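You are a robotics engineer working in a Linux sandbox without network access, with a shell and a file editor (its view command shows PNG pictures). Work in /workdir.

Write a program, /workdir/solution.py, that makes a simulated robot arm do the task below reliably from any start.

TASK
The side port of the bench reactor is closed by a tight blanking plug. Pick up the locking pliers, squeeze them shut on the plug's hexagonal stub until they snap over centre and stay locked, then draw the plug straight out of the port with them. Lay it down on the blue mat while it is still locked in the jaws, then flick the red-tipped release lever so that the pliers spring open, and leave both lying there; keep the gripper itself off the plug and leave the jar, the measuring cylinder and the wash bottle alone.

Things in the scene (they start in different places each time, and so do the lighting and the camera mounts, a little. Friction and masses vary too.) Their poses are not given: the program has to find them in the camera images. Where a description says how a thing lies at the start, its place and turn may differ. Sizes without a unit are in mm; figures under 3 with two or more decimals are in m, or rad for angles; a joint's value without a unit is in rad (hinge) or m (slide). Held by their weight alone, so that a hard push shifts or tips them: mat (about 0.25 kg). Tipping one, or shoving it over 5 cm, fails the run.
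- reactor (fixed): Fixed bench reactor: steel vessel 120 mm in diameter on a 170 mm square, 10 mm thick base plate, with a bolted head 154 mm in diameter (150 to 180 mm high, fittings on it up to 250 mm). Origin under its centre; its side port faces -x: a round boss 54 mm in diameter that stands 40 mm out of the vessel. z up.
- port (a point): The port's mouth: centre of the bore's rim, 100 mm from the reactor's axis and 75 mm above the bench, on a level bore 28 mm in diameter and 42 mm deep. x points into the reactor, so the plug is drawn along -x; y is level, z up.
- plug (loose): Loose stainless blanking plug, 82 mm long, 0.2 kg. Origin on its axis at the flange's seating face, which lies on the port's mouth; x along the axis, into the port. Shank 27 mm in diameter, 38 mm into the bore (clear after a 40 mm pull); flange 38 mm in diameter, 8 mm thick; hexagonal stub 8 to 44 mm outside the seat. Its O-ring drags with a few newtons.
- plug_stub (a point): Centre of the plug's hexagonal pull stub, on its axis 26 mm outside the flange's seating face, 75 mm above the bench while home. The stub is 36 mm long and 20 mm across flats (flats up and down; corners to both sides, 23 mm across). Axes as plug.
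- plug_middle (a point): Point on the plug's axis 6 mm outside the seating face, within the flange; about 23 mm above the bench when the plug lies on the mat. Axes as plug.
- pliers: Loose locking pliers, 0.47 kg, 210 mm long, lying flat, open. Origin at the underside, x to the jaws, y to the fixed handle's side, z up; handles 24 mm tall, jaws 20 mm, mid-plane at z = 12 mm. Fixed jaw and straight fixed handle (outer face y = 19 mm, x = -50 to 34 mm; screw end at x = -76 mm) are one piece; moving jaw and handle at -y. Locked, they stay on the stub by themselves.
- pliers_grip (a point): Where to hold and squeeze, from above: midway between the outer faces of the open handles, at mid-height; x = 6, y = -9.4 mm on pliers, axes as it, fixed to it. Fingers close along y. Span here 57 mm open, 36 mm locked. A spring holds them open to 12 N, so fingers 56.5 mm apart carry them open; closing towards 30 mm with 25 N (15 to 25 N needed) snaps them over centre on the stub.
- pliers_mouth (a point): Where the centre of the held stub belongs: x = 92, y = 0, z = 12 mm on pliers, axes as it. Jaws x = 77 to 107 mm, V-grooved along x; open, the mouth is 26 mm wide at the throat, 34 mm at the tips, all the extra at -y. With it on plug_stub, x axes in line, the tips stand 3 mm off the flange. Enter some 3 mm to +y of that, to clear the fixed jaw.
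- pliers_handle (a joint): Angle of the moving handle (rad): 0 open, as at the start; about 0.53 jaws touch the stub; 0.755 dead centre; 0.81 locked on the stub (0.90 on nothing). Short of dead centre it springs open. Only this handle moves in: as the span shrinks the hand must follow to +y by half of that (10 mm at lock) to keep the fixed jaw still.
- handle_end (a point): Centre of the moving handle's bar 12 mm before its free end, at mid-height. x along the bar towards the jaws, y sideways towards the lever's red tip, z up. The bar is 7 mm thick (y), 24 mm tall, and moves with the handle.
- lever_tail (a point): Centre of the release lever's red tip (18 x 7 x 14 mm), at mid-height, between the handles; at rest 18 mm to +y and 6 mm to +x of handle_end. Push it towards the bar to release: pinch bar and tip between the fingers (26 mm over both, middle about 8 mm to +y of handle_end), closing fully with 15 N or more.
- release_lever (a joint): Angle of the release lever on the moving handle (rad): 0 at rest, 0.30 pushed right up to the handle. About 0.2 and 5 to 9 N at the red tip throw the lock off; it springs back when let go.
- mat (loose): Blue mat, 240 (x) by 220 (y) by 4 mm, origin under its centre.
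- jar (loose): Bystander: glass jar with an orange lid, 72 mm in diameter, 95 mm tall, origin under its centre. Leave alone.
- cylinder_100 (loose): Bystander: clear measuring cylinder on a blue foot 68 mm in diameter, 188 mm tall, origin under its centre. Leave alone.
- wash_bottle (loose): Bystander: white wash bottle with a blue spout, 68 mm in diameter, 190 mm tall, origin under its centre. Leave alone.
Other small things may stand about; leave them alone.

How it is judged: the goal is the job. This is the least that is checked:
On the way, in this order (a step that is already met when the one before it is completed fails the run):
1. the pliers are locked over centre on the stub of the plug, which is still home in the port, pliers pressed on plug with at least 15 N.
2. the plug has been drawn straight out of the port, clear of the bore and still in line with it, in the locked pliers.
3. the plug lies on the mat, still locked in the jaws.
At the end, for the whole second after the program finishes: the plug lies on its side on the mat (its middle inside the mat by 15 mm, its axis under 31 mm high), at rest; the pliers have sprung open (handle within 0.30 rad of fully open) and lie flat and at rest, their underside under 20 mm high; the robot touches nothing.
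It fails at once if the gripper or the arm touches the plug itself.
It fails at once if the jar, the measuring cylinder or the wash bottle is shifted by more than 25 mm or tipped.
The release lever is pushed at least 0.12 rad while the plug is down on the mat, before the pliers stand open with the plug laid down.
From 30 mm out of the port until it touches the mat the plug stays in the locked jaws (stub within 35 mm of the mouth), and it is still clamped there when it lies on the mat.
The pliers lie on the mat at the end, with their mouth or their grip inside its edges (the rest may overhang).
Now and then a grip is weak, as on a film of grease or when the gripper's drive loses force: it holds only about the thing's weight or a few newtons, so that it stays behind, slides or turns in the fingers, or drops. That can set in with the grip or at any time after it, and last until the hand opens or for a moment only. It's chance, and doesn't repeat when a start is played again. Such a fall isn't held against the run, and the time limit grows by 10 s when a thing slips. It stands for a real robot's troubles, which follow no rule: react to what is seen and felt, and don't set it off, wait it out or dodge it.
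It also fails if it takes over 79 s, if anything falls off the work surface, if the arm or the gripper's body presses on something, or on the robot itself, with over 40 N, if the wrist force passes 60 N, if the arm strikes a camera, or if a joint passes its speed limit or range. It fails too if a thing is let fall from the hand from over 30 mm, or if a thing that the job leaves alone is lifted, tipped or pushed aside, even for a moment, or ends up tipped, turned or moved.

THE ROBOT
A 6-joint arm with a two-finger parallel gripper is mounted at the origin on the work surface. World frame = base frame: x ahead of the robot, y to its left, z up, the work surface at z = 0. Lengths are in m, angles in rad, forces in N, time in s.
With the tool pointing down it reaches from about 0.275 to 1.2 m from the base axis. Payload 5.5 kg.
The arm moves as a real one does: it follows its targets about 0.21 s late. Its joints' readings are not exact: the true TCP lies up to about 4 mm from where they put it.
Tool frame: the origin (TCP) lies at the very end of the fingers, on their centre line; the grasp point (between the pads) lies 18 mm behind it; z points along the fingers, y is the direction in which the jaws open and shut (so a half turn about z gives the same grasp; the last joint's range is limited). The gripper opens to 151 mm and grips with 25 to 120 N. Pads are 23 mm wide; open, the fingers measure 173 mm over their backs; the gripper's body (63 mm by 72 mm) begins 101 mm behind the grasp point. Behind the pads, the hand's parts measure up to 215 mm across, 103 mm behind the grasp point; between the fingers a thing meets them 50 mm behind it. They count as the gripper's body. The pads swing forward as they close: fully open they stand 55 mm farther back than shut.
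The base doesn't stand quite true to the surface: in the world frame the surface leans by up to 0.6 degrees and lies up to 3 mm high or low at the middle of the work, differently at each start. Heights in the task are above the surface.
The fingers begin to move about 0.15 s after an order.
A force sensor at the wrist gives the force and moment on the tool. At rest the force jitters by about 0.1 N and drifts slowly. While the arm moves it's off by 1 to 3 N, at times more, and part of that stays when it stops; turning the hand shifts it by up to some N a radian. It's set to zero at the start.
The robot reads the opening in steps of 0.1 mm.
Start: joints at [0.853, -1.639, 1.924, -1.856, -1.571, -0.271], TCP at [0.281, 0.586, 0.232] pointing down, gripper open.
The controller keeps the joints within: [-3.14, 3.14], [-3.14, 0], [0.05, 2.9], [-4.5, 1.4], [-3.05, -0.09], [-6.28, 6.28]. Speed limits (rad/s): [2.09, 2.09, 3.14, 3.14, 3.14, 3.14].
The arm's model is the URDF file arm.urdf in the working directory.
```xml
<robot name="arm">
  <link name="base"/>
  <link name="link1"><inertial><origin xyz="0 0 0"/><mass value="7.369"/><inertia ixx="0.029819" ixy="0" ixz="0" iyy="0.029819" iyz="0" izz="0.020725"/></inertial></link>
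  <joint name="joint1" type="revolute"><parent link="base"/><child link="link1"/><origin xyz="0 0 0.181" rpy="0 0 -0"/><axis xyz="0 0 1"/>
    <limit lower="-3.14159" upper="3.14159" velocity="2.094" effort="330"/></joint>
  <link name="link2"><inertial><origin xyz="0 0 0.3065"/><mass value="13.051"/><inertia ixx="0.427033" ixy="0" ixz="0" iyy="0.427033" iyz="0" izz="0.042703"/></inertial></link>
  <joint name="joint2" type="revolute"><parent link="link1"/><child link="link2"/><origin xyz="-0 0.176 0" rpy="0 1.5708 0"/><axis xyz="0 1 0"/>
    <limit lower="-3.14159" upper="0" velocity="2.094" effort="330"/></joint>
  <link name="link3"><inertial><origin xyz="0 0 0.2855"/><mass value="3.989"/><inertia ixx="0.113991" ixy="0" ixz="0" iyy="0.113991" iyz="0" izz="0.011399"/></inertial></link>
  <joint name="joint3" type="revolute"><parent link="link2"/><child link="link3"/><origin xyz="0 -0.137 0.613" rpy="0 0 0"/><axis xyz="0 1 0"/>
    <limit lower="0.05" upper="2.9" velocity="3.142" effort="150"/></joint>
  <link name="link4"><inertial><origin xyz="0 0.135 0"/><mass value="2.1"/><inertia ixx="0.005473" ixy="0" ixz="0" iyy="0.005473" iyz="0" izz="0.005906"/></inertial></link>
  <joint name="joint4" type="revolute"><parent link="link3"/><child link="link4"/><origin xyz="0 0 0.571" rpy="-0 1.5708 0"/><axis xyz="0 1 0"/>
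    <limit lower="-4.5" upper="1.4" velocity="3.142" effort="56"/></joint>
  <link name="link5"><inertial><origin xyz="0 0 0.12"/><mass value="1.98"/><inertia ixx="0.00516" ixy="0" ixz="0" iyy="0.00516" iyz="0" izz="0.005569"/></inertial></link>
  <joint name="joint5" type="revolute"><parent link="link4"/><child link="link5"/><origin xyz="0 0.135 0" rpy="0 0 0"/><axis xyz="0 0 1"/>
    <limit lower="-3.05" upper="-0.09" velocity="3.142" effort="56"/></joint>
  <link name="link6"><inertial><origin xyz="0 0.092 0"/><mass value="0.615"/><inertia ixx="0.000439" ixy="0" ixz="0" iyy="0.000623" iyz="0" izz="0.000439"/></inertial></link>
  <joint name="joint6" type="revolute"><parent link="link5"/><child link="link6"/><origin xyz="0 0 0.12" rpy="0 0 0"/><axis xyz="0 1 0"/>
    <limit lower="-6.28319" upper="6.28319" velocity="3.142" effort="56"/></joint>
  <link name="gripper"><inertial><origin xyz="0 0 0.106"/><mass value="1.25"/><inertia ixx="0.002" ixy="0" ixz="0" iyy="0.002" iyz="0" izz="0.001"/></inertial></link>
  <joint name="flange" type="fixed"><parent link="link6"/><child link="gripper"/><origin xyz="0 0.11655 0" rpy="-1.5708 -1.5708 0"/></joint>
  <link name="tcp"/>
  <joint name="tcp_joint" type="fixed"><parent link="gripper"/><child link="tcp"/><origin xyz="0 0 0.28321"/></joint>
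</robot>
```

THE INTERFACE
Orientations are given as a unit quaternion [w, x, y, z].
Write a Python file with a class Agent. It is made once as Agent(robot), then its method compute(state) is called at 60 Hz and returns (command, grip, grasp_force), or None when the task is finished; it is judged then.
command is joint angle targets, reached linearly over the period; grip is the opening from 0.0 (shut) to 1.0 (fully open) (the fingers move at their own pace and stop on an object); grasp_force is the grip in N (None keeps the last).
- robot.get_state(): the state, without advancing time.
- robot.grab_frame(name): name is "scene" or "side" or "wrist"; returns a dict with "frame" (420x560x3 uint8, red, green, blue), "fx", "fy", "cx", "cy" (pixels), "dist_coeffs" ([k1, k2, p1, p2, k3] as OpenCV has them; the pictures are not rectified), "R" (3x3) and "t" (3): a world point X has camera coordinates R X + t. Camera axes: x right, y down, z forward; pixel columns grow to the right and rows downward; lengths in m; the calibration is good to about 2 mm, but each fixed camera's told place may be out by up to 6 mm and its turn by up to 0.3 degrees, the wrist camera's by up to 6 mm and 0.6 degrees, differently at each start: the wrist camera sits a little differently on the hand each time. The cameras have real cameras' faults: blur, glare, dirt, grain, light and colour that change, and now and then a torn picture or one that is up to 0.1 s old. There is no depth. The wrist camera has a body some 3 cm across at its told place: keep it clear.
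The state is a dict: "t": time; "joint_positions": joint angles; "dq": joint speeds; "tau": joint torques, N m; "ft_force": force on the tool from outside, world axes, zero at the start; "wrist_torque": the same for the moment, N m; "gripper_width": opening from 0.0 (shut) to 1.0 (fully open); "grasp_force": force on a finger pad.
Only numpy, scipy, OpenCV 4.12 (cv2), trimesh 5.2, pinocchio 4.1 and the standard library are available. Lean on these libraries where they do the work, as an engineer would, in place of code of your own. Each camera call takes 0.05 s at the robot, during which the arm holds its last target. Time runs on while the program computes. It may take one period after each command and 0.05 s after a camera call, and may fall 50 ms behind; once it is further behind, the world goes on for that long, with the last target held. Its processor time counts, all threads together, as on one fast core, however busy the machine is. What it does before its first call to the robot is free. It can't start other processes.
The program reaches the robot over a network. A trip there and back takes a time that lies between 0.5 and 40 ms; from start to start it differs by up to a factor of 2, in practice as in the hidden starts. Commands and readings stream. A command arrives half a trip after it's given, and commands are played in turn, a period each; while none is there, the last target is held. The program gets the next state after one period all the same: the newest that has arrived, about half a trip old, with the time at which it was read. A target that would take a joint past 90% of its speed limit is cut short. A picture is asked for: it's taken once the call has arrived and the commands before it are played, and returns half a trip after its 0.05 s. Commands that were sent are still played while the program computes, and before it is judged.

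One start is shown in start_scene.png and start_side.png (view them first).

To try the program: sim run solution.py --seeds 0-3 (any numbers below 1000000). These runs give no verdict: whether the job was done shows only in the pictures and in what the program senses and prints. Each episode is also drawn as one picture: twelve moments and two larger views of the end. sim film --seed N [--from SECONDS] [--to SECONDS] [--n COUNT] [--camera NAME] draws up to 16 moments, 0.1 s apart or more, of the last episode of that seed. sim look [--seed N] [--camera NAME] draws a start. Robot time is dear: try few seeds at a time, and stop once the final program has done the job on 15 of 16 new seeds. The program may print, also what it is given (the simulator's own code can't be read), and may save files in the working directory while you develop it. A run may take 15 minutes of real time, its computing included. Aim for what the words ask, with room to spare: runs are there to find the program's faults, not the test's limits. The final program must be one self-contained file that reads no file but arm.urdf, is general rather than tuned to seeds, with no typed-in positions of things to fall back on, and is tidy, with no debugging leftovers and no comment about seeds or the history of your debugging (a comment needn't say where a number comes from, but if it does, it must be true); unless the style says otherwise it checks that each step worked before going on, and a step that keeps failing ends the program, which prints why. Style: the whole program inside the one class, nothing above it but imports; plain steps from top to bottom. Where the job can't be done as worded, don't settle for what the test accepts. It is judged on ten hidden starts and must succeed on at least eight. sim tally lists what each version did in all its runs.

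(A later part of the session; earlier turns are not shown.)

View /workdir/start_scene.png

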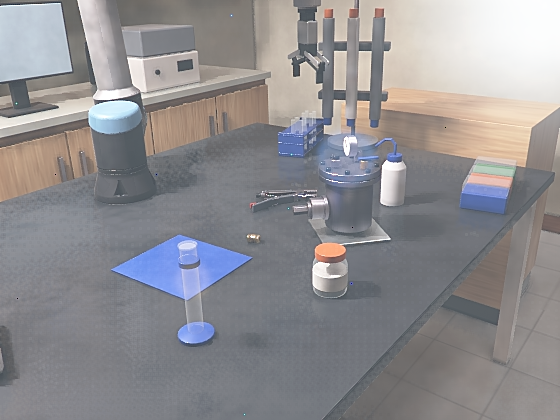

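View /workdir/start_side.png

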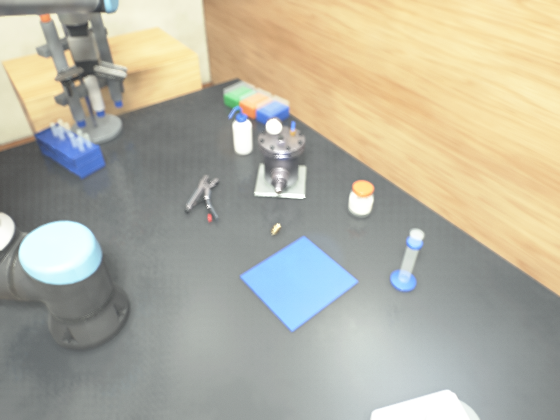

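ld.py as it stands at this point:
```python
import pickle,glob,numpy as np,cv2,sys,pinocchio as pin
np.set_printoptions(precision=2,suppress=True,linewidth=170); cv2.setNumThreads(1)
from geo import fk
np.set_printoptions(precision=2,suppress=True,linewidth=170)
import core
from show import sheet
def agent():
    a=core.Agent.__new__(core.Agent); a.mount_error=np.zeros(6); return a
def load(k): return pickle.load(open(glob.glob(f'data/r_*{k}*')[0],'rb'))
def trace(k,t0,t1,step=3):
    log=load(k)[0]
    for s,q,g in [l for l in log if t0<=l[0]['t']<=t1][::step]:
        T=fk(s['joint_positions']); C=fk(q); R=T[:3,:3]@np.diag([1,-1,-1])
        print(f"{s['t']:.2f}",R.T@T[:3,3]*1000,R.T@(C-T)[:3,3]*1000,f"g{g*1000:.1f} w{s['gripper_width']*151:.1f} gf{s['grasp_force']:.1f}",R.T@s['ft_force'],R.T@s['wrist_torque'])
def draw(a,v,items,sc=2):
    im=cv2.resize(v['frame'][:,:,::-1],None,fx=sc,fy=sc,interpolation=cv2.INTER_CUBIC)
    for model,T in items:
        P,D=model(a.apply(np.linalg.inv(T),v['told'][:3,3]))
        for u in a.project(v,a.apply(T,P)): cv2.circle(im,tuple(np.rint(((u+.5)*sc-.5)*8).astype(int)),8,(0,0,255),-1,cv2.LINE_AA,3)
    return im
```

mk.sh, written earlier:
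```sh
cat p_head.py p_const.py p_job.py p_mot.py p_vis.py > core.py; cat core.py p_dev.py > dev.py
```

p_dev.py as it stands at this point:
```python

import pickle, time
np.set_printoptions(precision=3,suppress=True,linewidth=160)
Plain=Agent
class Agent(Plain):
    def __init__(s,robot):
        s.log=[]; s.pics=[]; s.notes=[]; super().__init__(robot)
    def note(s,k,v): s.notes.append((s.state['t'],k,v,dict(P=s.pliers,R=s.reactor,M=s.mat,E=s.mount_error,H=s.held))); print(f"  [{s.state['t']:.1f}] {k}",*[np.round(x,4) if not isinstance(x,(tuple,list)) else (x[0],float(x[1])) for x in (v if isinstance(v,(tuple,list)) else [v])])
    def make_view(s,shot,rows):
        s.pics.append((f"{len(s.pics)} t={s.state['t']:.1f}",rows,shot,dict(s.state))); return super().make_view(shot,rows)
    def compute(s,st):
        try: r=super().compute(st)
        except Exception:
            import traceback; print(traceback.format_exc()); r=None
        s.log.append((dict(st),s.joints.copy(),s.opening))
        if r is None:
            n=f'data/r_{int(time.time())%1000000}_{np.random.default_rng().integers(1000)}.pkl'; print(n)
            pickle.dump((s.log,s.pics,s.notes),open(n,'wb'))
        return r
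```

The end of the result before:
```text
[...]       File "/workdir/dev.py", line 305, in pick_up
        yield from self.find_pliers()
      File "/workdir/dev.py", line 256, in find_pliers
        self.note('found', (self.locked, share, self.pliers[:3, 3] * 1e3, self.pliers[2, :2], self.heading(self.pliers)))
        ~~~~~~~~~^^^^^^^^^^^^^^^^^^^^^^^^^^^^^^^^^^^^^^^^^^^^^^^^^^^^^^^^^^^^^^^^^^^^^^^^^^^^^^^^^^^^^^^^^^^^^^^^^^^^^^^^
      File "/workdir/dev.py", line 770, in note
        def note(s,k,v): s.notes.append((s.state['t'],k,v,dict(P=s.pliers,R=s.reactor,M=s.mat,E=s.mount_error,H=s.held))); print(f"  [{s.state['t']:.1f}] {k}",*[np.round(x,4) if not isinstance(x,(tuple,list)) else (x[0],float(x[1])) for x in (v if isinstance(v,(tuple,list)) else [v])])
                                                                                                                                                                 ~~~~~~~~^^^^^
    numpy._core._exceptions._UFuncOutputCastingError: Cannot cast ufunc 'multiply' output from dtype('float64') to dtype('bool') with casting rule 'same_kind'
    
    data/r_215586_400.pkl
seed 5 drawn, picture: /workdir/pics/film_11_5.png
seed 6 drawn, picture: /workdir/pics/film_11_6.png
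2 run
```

```bash
cd /workdir; python3 - <<'E'
d=open('p_dev.py').read()
a=d.index('    def note'); b=d.index('    def make_view')
d=d[:a]+'''    def note(s,k,v):
        s.notes.append((s.state['t'],k,v,dict(P=s.pliers,R=s.reactor,M=s.mat,E=s.mount_error,H=s.held)))
        def f(x):
            if isinstance(x,(tuple,list)): return ' '.join(f(y) for y in x)
            if isinstance(x,(bool,np.bool_)): return 'L' if x else 'O'
            return np.array2string(x,precision=2 if abs(x).max()>.5 else 3) if isinstance(x,np.ndarray) else f'{x:.3g}'
        print(f"  [{s.state['t']:.1f}] {k}",f(v))
'''+d[b:]
open('p_dev.py','w').write(d)
E
sh mk.sh; sim run dev.py --seeds 5-6
```

```text
seed 5: ran (42.53 s, 1.07 s of it while the program computed)
  peaks (forces smoothed over 0.04 s; joint_speed as a share of its limit): {'wrist_N': 10.37, 'joint_speed': 0.63}
  printed:
      [3.7] coarse 0.574 0.315 0.596
      [9.0] survey 0.688 0.922 [-1.01  5.27 -1.97  1.78  1.05 -4.35]
      [10.5] rec O 0.96 L 0.35
      [12.3] rec O 0.88 L 0.64
      [12.3] found O 0.91 [435.91 277.97   2.57] [0.01  0.003] 0.775
      [16.0] grasp 0.0587 9.92 [ 0.63 -0.63  2.22]
      [17.2] inhand 0.906 [-0.15  1.27 -0.69 -0.15  1.01 -0.51]
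      [20.0] inhand 0.847 [ 0.01   0.049 -0.226  0.001  0.023 -0.146]
      [20.0] stub 0.635
      [23.1] bite 0.0459 15.5
      [24.2] lock 0.037 40.9 [ 0.77 -4.88  3.5 ]
      [24.3] inhand 0.744 [-0.93  0.63 -2.7  -0.95  0.58 -2.53]
      [26.9] inhand 0.882 [ 0.04  0.9  -3.72  0.08 -0.26 -3.02]
      [31.2] down 9.81 [ 5.44 -4.31  0.09]
      [33.2] rec O 0.53 L 0.96
      [33.2] found L 0.963 [ 518.8  -261.57    4.59] [0.033 0.002] 0.966
      [36.2] pinch 0.00832 9.58 [1.07 0.96 5.64]
      [38.4] rec O 0.22 L 0.3 O 0.87 L 0.62
      [38.4] found O 0.874 [ 493.78 -238.17    1.99] [-0.016 -0.006] 0.678
    Done at 41.1 s: plug on the mat, pliers open.
    data/r_215698_384.pkl
seed 6: ran (41.32 s, 0.79 s of it while the program computed)
  peaks (forces smoothed over 0.04 s; joint_speed as a share of its limit): {'wrist_N': 11.82, 'joint_speed': 0.61}
  printed:
      [3.8] coarse 0.543 0.36 0.659
      [8.9] survey 0.73 0.951 [-1.14 -0.09  2.63  5.34  2.83  2.15]
      [10.4] rec O 0.88 L 0.64
      [12.0] rec O 0.89 L 0.64
      [12.0] found O 0.864 [475.6  241.26   6.05] [-0.006 -0.005] 1.59
      [15.8] grasp 0.0587 10.3 [ 0.48 -0.49  5.03]
      [16.9] inhand 0.76 [-0.23  0.73 -0.04 -0.2   0.59 -0.19]
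      [20.1] inhand 0.873 [ 0.23 -0.05  0.92  0.29 -0.11  0.55]
      [20.1] stub 0.699
      [23.2] bite 0.0459 15.8
      [24.3] lock 0.0371 40.9 [ 1.3  -4.77  2.09]
      [24.4] inhand 0.626 [0.01 0.95 2.14 0.17 0.85 1.14]
      [27.0] inhand 0.8 [-0.66  0.59 -3.16 -0.65 -0.19 -2.61]
      [30.1] down 10.8 [7.7  2.99 8.48]
      [32.1] rec O 0.51 L 0.85
      [32.1] found L 0.853 [ 423.34 -192.59   13.22] [ 0.05  -0.001] 0.935
      [35.2] pinch 0.00832 8.85 [0.49 1.03 5.84]
      [37.4] rec O 0.22 L 0.23 O 0.76 L 0.58
      [37.4] found O 0.76 [ 399.7  -170.08   10.06] [-0.013 -0.003] 0.643
    Done at 40.0 s: plug on the mat, pliers open.
    data/r_215704_500.pkl
seed 5 drawn, picture: /workdir/pics/film_13_5.png
seed 6 drawn, picture: /workdir/pics/film_13_6.png
2 run
```

```bash
cd /workdir; python3 -c "
from ld import *
trace('_384',34.6,37.4,4)
ims=[]
for k in ('_384','_500'):
    log,pics,notes=load(k)
    for i in (-6,-5,-1): ims.append(pics[i][2]['frame'][:,:,::-1])
sheet(ims,3,'m.png')
"; sim film --seed 5 --from 35 --to 37.3 --n 12 --camera wrist
```

View /workdir/m.png

```text
34.60 [-158.99 -569.86   32.14] [  0.03   0.18 -20.02] g40.0 w40.0 gf0.0 [ 0.3   0.01 -0.09] [0.01 0.02 0.01]
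34.67 [-159.05 -569.8    26.51] [  0.04   0.14 -17.8 ] g40.0 w40.0 gf0.0 [ 0.05  0.11 -0.49] [-0.01  0.01  0.  ]
34.73 [-159.05 -569.75   21.1 ] [  0.03   0.09 -14.36] g40.0 w40.0 gf0.0 [-0.13 -0.87  0.47] [-0.01  0.01  0.01]
34.80 [-159.03 -569.66   16.34] [ -0.02   0.   -10.27] g40.0 w40.0 gf0.0 [-0.75 -1.63 -0.46] [-0.02  0.01  0.01]
34.87 [-159.   -569.59   12.54] [-0.06 -0.06 -6.49] g40.0 w40.0 gf0.0 [-0.3  -0.18 -0.45] [-0.01  0.02  0.02]
34.93 [-158.98 -569.56    9.85] [-0.06 -0.09 -3.77] g40.0 w40.0 gf0.0 [-0.51 -0.68 -0.89] [-0.02  0.01  0.01]
35.00 [-158.99 -569.55    8.14] [-0.05 -0.11 -2.07] g40.0 w40.0 gf0.0 [ 0.29 -0.04 -0.64] [-0.    0.01  0.  ]
35.07 [-159.   -569.58    7.14] [-0.04 -0.08 -1.11] g40.0 w40.0 gf0.0 [ 0.01  0.14 -0.33] [0.01 0.01 0.01]
35.13 [-159.02 -569.6     6.57] [-0.03 -0.06 -0.59] g38.7 w40.0 gf0.0 [ 0.08 -0.03 -0.16] [-0.01  0.01  0.01]
35.20 [-159.03 -569.61    6.26] [-0.02 -0.05 -0.3 ] g33.3 w40.0 gf0.0 [-0.07 -0.13 -0.27] [-0.01  0.02  0.01]
35.27 [-159.05 -569.64    6.08] [ 0.   -0.01 -0.17] g28.0 w40.0 gf0.0 [-0.28 -0.28 -0.19] [-0.03  0.02  0.01]
35.33 [-159.05 -569.66    5.98] [-0.   -0.77 -0.09] g26.5 w38.4 gf0.0 [-0.28 -0.28 -0.27] [-0.02  0.01  0.01]
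35.40 [-159.04 -569.67    5.93] [-0.03 -1.77 -0.04] g24.4 w33.2 gf0.0 [-0.1   0.02 -0.02] [-0.    0.01  0.01]
35.47 [-159.02 -569.9     5.91] [-0.06 -2.57 -0.01] g22.4 w28.3 gf0.0 [ 0.15 -0.17 -0.  ] [0.01 0.01 0.  ]
35.53 [-159.05 -570.4     5.9 ] [-0.03 -3.09  0.01] g20.3 w26.3 gf0.4 [ 0.31 -0.77  0.38] [-0.26 -0.07  0.  ]
35.60 [-159.1  -571.24    5.85] [ 0.02 -3.28 -0.05] g18.3 w24.3 gf3.0 [-0.71  0.15  2.08] [-0.1   0.05  0.06]
35.67 [-159.23 -572.17    5.85] [ 0.16 -3.38 -0.15] g16.2 w22.5 gf5.2 [-1.43  0.46  3.44] [0.14 0.35 0.09]
35.73 [-159.32 -573.11    5.89] [ 0.27 -2.55 -0.21] g14.2 w20.4 gf7.0 [-1.07  1.44  4.8 ] [0.39 0.42 0.09]
35.80 [-159.33 -574.16    5.84] [ 0.26 -1.49 -0.28] g12.1 w18.4 gf5.1 [-0.78 -0.84  3.69] [-0.32  0.18  0.06]
35.87 [-159.34 -575.09    5.71] [ 0.27 -0.56 -0.39] g10.1 w16.3 gf3.1 [-0.04 -2.48  3.77] [-0.86 -0.01  0.05]
35.93 [-159.35 -575.55    5.71] [ 0.27 -0.1  -0.38] g8.0 w14.2 gf1.9 [-0.43 -2.61  2.69] [-0.94  0.17  0.03]
36.00 [-159.33 -575.84    5.7 ] [ 0.26  0.19 -0.39] g8.0 w12.0 gf1.2 [ 0.12 -1.07  2.04] [-0.31 -0.08  0.03]
36.07 [-159.25 -575.84    5.76] [ 0.16  0.19 -0.28] g8.0 w10.1 gf1.9 [ 1.15 -2.04  3.04] [-0.71 -0.24  0.05]
36.13 [-159.3  -576.04    5.72] [ 0.17  0.4  -0.38] g8.0 w8.3 gf8.7 [ 1.49 -0.78  5.68] [-0.19 -0.45  0.19]
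36.20 [-159.31 -576.06    5.76] [ 0.18  0.42 -0.4 ] g8.0 w8.3 gf9.4 [ 1.33 -0.56  5.74] [-0.16 -0.42  0.21]
36.27 [-159.33 -576.07    5.77] [ 0.18  0.44 -0.4 ] g9.6 w8.3 gf9.6 [ 1.33 -0.5   5.64] [-0.14 -0.39  0.21]
36.33 [-159.34 -576.1     5.76] [ 0.2   0.47 -0.41] g14.8 w8.3 gf9.8 [ 1.32 -0.6   5.7 ] [-0.15 -0.39  0.22]
36.40 [-159.33 -576.11    5.77] [ 0.19  0.48 -0.43] g20.0 w8.3 gf10.0 [ 1.23 -0.5   5.57] [-0.15 -0.36  0.23]
36.47 [-159.31 -576.02    5.82] [ 0.16  0.38 -0.36] g25.1 w9.9 gf1.9 [-0.68  1.2   1.95] [0.51 0.3  0.05]
36.53 [-159.14 -575.71    5.94] [ 0.08  0.05 -0.11] g30.3 w15.0 gf0.5 [-0.47  0.72  0.32] [0.37 0.2  0.03]
36.60 [-159.09 -575.66    5.93] [ 0.03  0.   -0.02] g30.3 w20.2 gf0.6 [-0.3  -0.09 -0.85] [0.07 0.06 0.02]
36.67 [-159.06 -575.63    5.92] [-0.   -0.02  0.02] g30.3 w25.3 gf0.4 [ 0.05 -0.09 -0.8 ] [ 0.12 -0.03  0.01]
36.73 [-159.04 -575.64    5.93] [-0.01 -0.02  0.03] g30.3 w30.0 gf0.0 [-0.07 -0.5   0.05] [-0.05  0.    0.01]
36.80 [-159.07 -575.68    5.89] [-0.    0.03  1.57] g30.3 w30.3 gf0.4 [-0.63 -1.28 -0.46] [-0.36  0.07  0.02]
36.87 [-159.09 -575.73    5.89] [0.02 0.08 9.47] g30.3 w30.3 gf0.4 [-0.43 -1.17 -0.82] [-0.34  0.12  0.02]
36.93 [-158.99 -575.58    6.59] [-0.05 -0.07 22.57] g30.3 w30.3 gf0.4 [-0.34 -1.35 -1.39] [-0.35  0.03  0.03]
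37.00 [-158.87 -575.4     9.59] [-0.15 -0.23 34.18] g30.3 w30.3 gf0.4 [ 0.42 -1.36 -2.32] [-0.32 -0.06  0.03]
37.07 [-158.81 -575.33   16.17] [-0.2  -0.28 37.46] g30.3 w30.3 gf0.3 [ 0.9  -0.53 -2.47] [-0.24 -0.08  0.01]
37.13 [-158.94 -575.49   25.64] [-0.07 -0.13 30.79] g30.3 w30.3 gf0.0 [-0.66 -0.41 -1.33] [-0.02  0.01  0.  ]
37.20 [-159.19 -575.85   35.6 ] [ 0.59  0.15 21.  ] g151.0 w30.3 gf0.0 [-0.11  0.17  1.55] [-0.03  0.04  0.02]
37.27 [-159.36 -576.14   43.57] [ 5.14 -0.16 17.98] g151.0 w30.3 gf0.0 [-0.97  0.22  2.62] [-0.02  0.03  0.01]
37.33 [-158.8  -576.27   49.08] [15.6  -1.48 25.38] g151.0 w30.3 gf0.0 [-0.22 -0.14  1.16] [-0.01  0.1   0.  ]
37.40 [-154.64 -576.83   54.22] [30.23 -3.46 40.46] g151.0 w38.0 gf0.0 [-2.56  0.01 -1.15] [0.02 0.25 0.02]
picture: /workdir/pics/part_1_5.png
```

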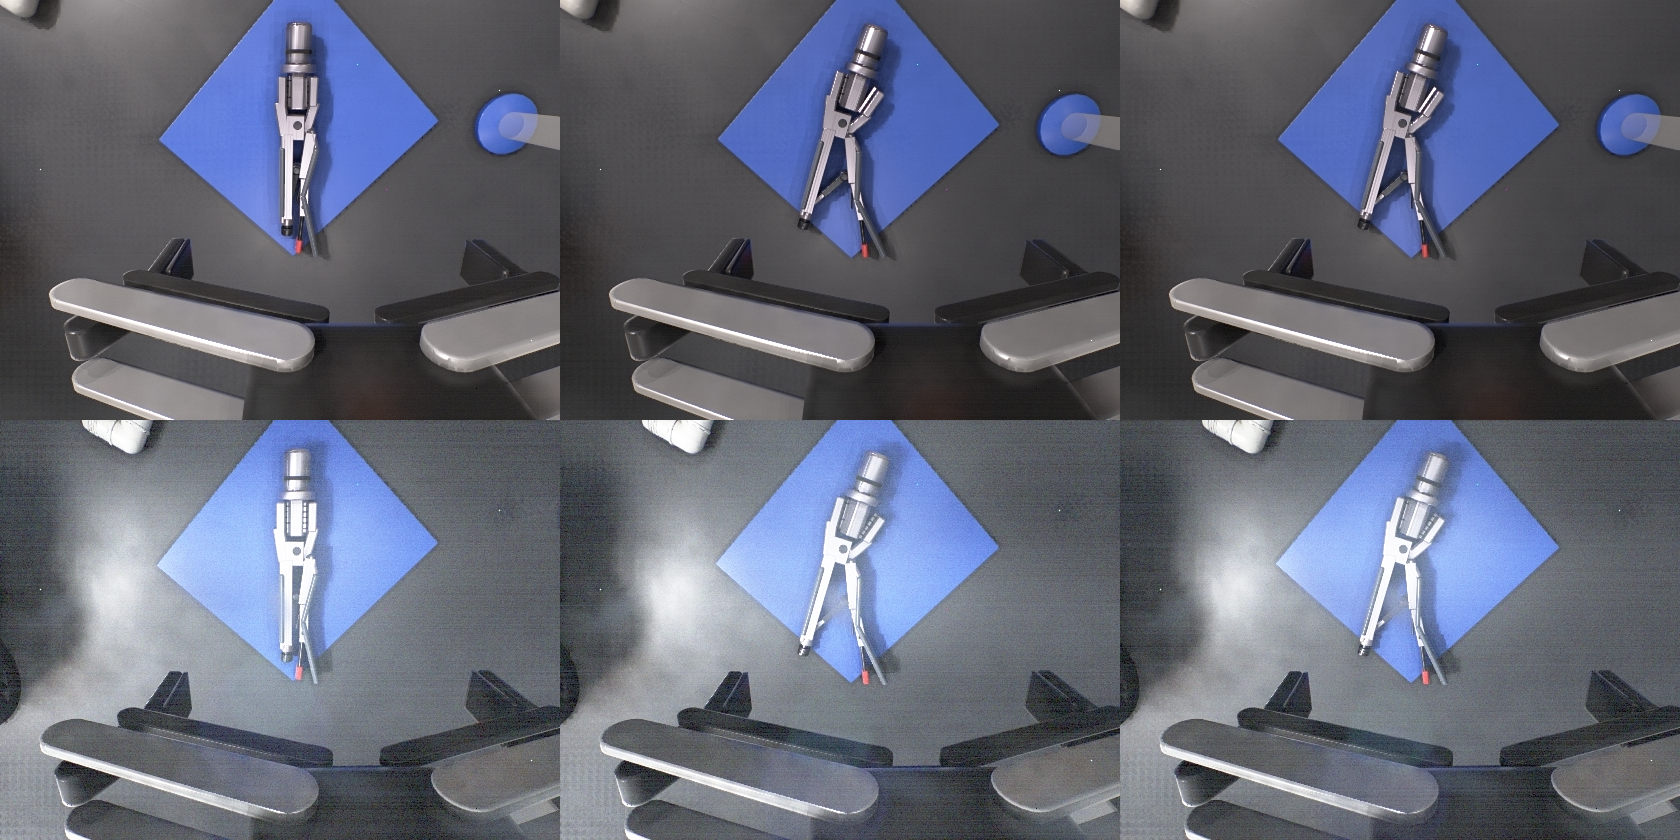

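```bash
cd /workdir; cat > t8.py <<'E'
import numpy as np
rng=np.random.default_rng(0)
out=np.array([(107,21),(100,-34),(-84,-97),(-91,-72),(-76,16),(0,19),(50,22),(0,-38),(-40,-60),(-60,-80),(6,35),(6,-55),(107,0)])/1e3-(.006,-.0094)
def R(a): return np.array([[np.cos(a),-np.sin(a)],[np.sin(a),np.cos(a)]])
def clear(p):
    d=np.hypot(*p.T)-.06
    for x0,r in((-.1,.027),(-.108,.019),(-.144,.012)):
        d=np.minimum(d,np.hypot(np.maximum(x0-p[:,0],0)+np.maximum(p[:,0],0),np.maximum(abs(p[:,1])-r,0)))
    return d.min()
res=[]
for _ in range(3000):
    ry=rng.uniform(.55,1.1); r=np.array([rng.uniform(.67,.76),rng.uniform(.07,.23)]); py=rng.uniform(.5,1.75); p=np.array([rng.uniform(.42,.56),rng.uniform(.23,.33)])
    g=R(-ry)@(p-r); a=py-ry; P=out@R(a).T+g
    if np.maximum(abs(P)-.085,0).max(1).min()<.015 or clear(P)<.02: continue
    row=[]
    for via in ((-.272,.061),(-.285,.11)):
        via=np.array(via); end=np.array([-.25,-.007])
        c=min(clear(out@R(a*(1-u)).T+g+(via-g)*u) for u in np.linspace(0,1,25)); c2=min(clear(out+via+(end-via)*u) for u in np.linspace(0,1,15))
        row+=[c,c2]
    res.append([*g,a,*row])
res=np.array(res); np.set_printoptions(precision=3,suppress=True); print(len(res)); print(np.percentile(res,[0,1,5,50,100],axis=0)); print(res[np.argsort(res[:,3])[:5]])
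E
python3 t8.py
```

```text
2671
[[-0.247  0.109 -0.592  0.011  0.005  0.02   0.005]
 [-0.199  0.154 -0.504  0.027  0.005  0.034  0.005]
 [-0.164  0.181 -0.36   0.036  0.005  0.053  0.005]
 [-0.057  0.26   0.259  0.042  0.005  0.087  0.005]
 [ 0.123  0.397  1.191  0.042  0.005  0.087  0.005]]
[[ 0.038  0.156 -0.373  0.011  0.005  0.033  0.005]
 [-0.138  0.168  1.05   0.015  0.005  0.021  0.005]
 [-0.032  0.218  1.184  0.016  0.005  0.029  0.005]
 [-0.14   0.169  1.037  0.017  0.005  0.023  0.005]
 [-0.116  0.166  0.764  0.018  0.005  0.024  0.005]]
```

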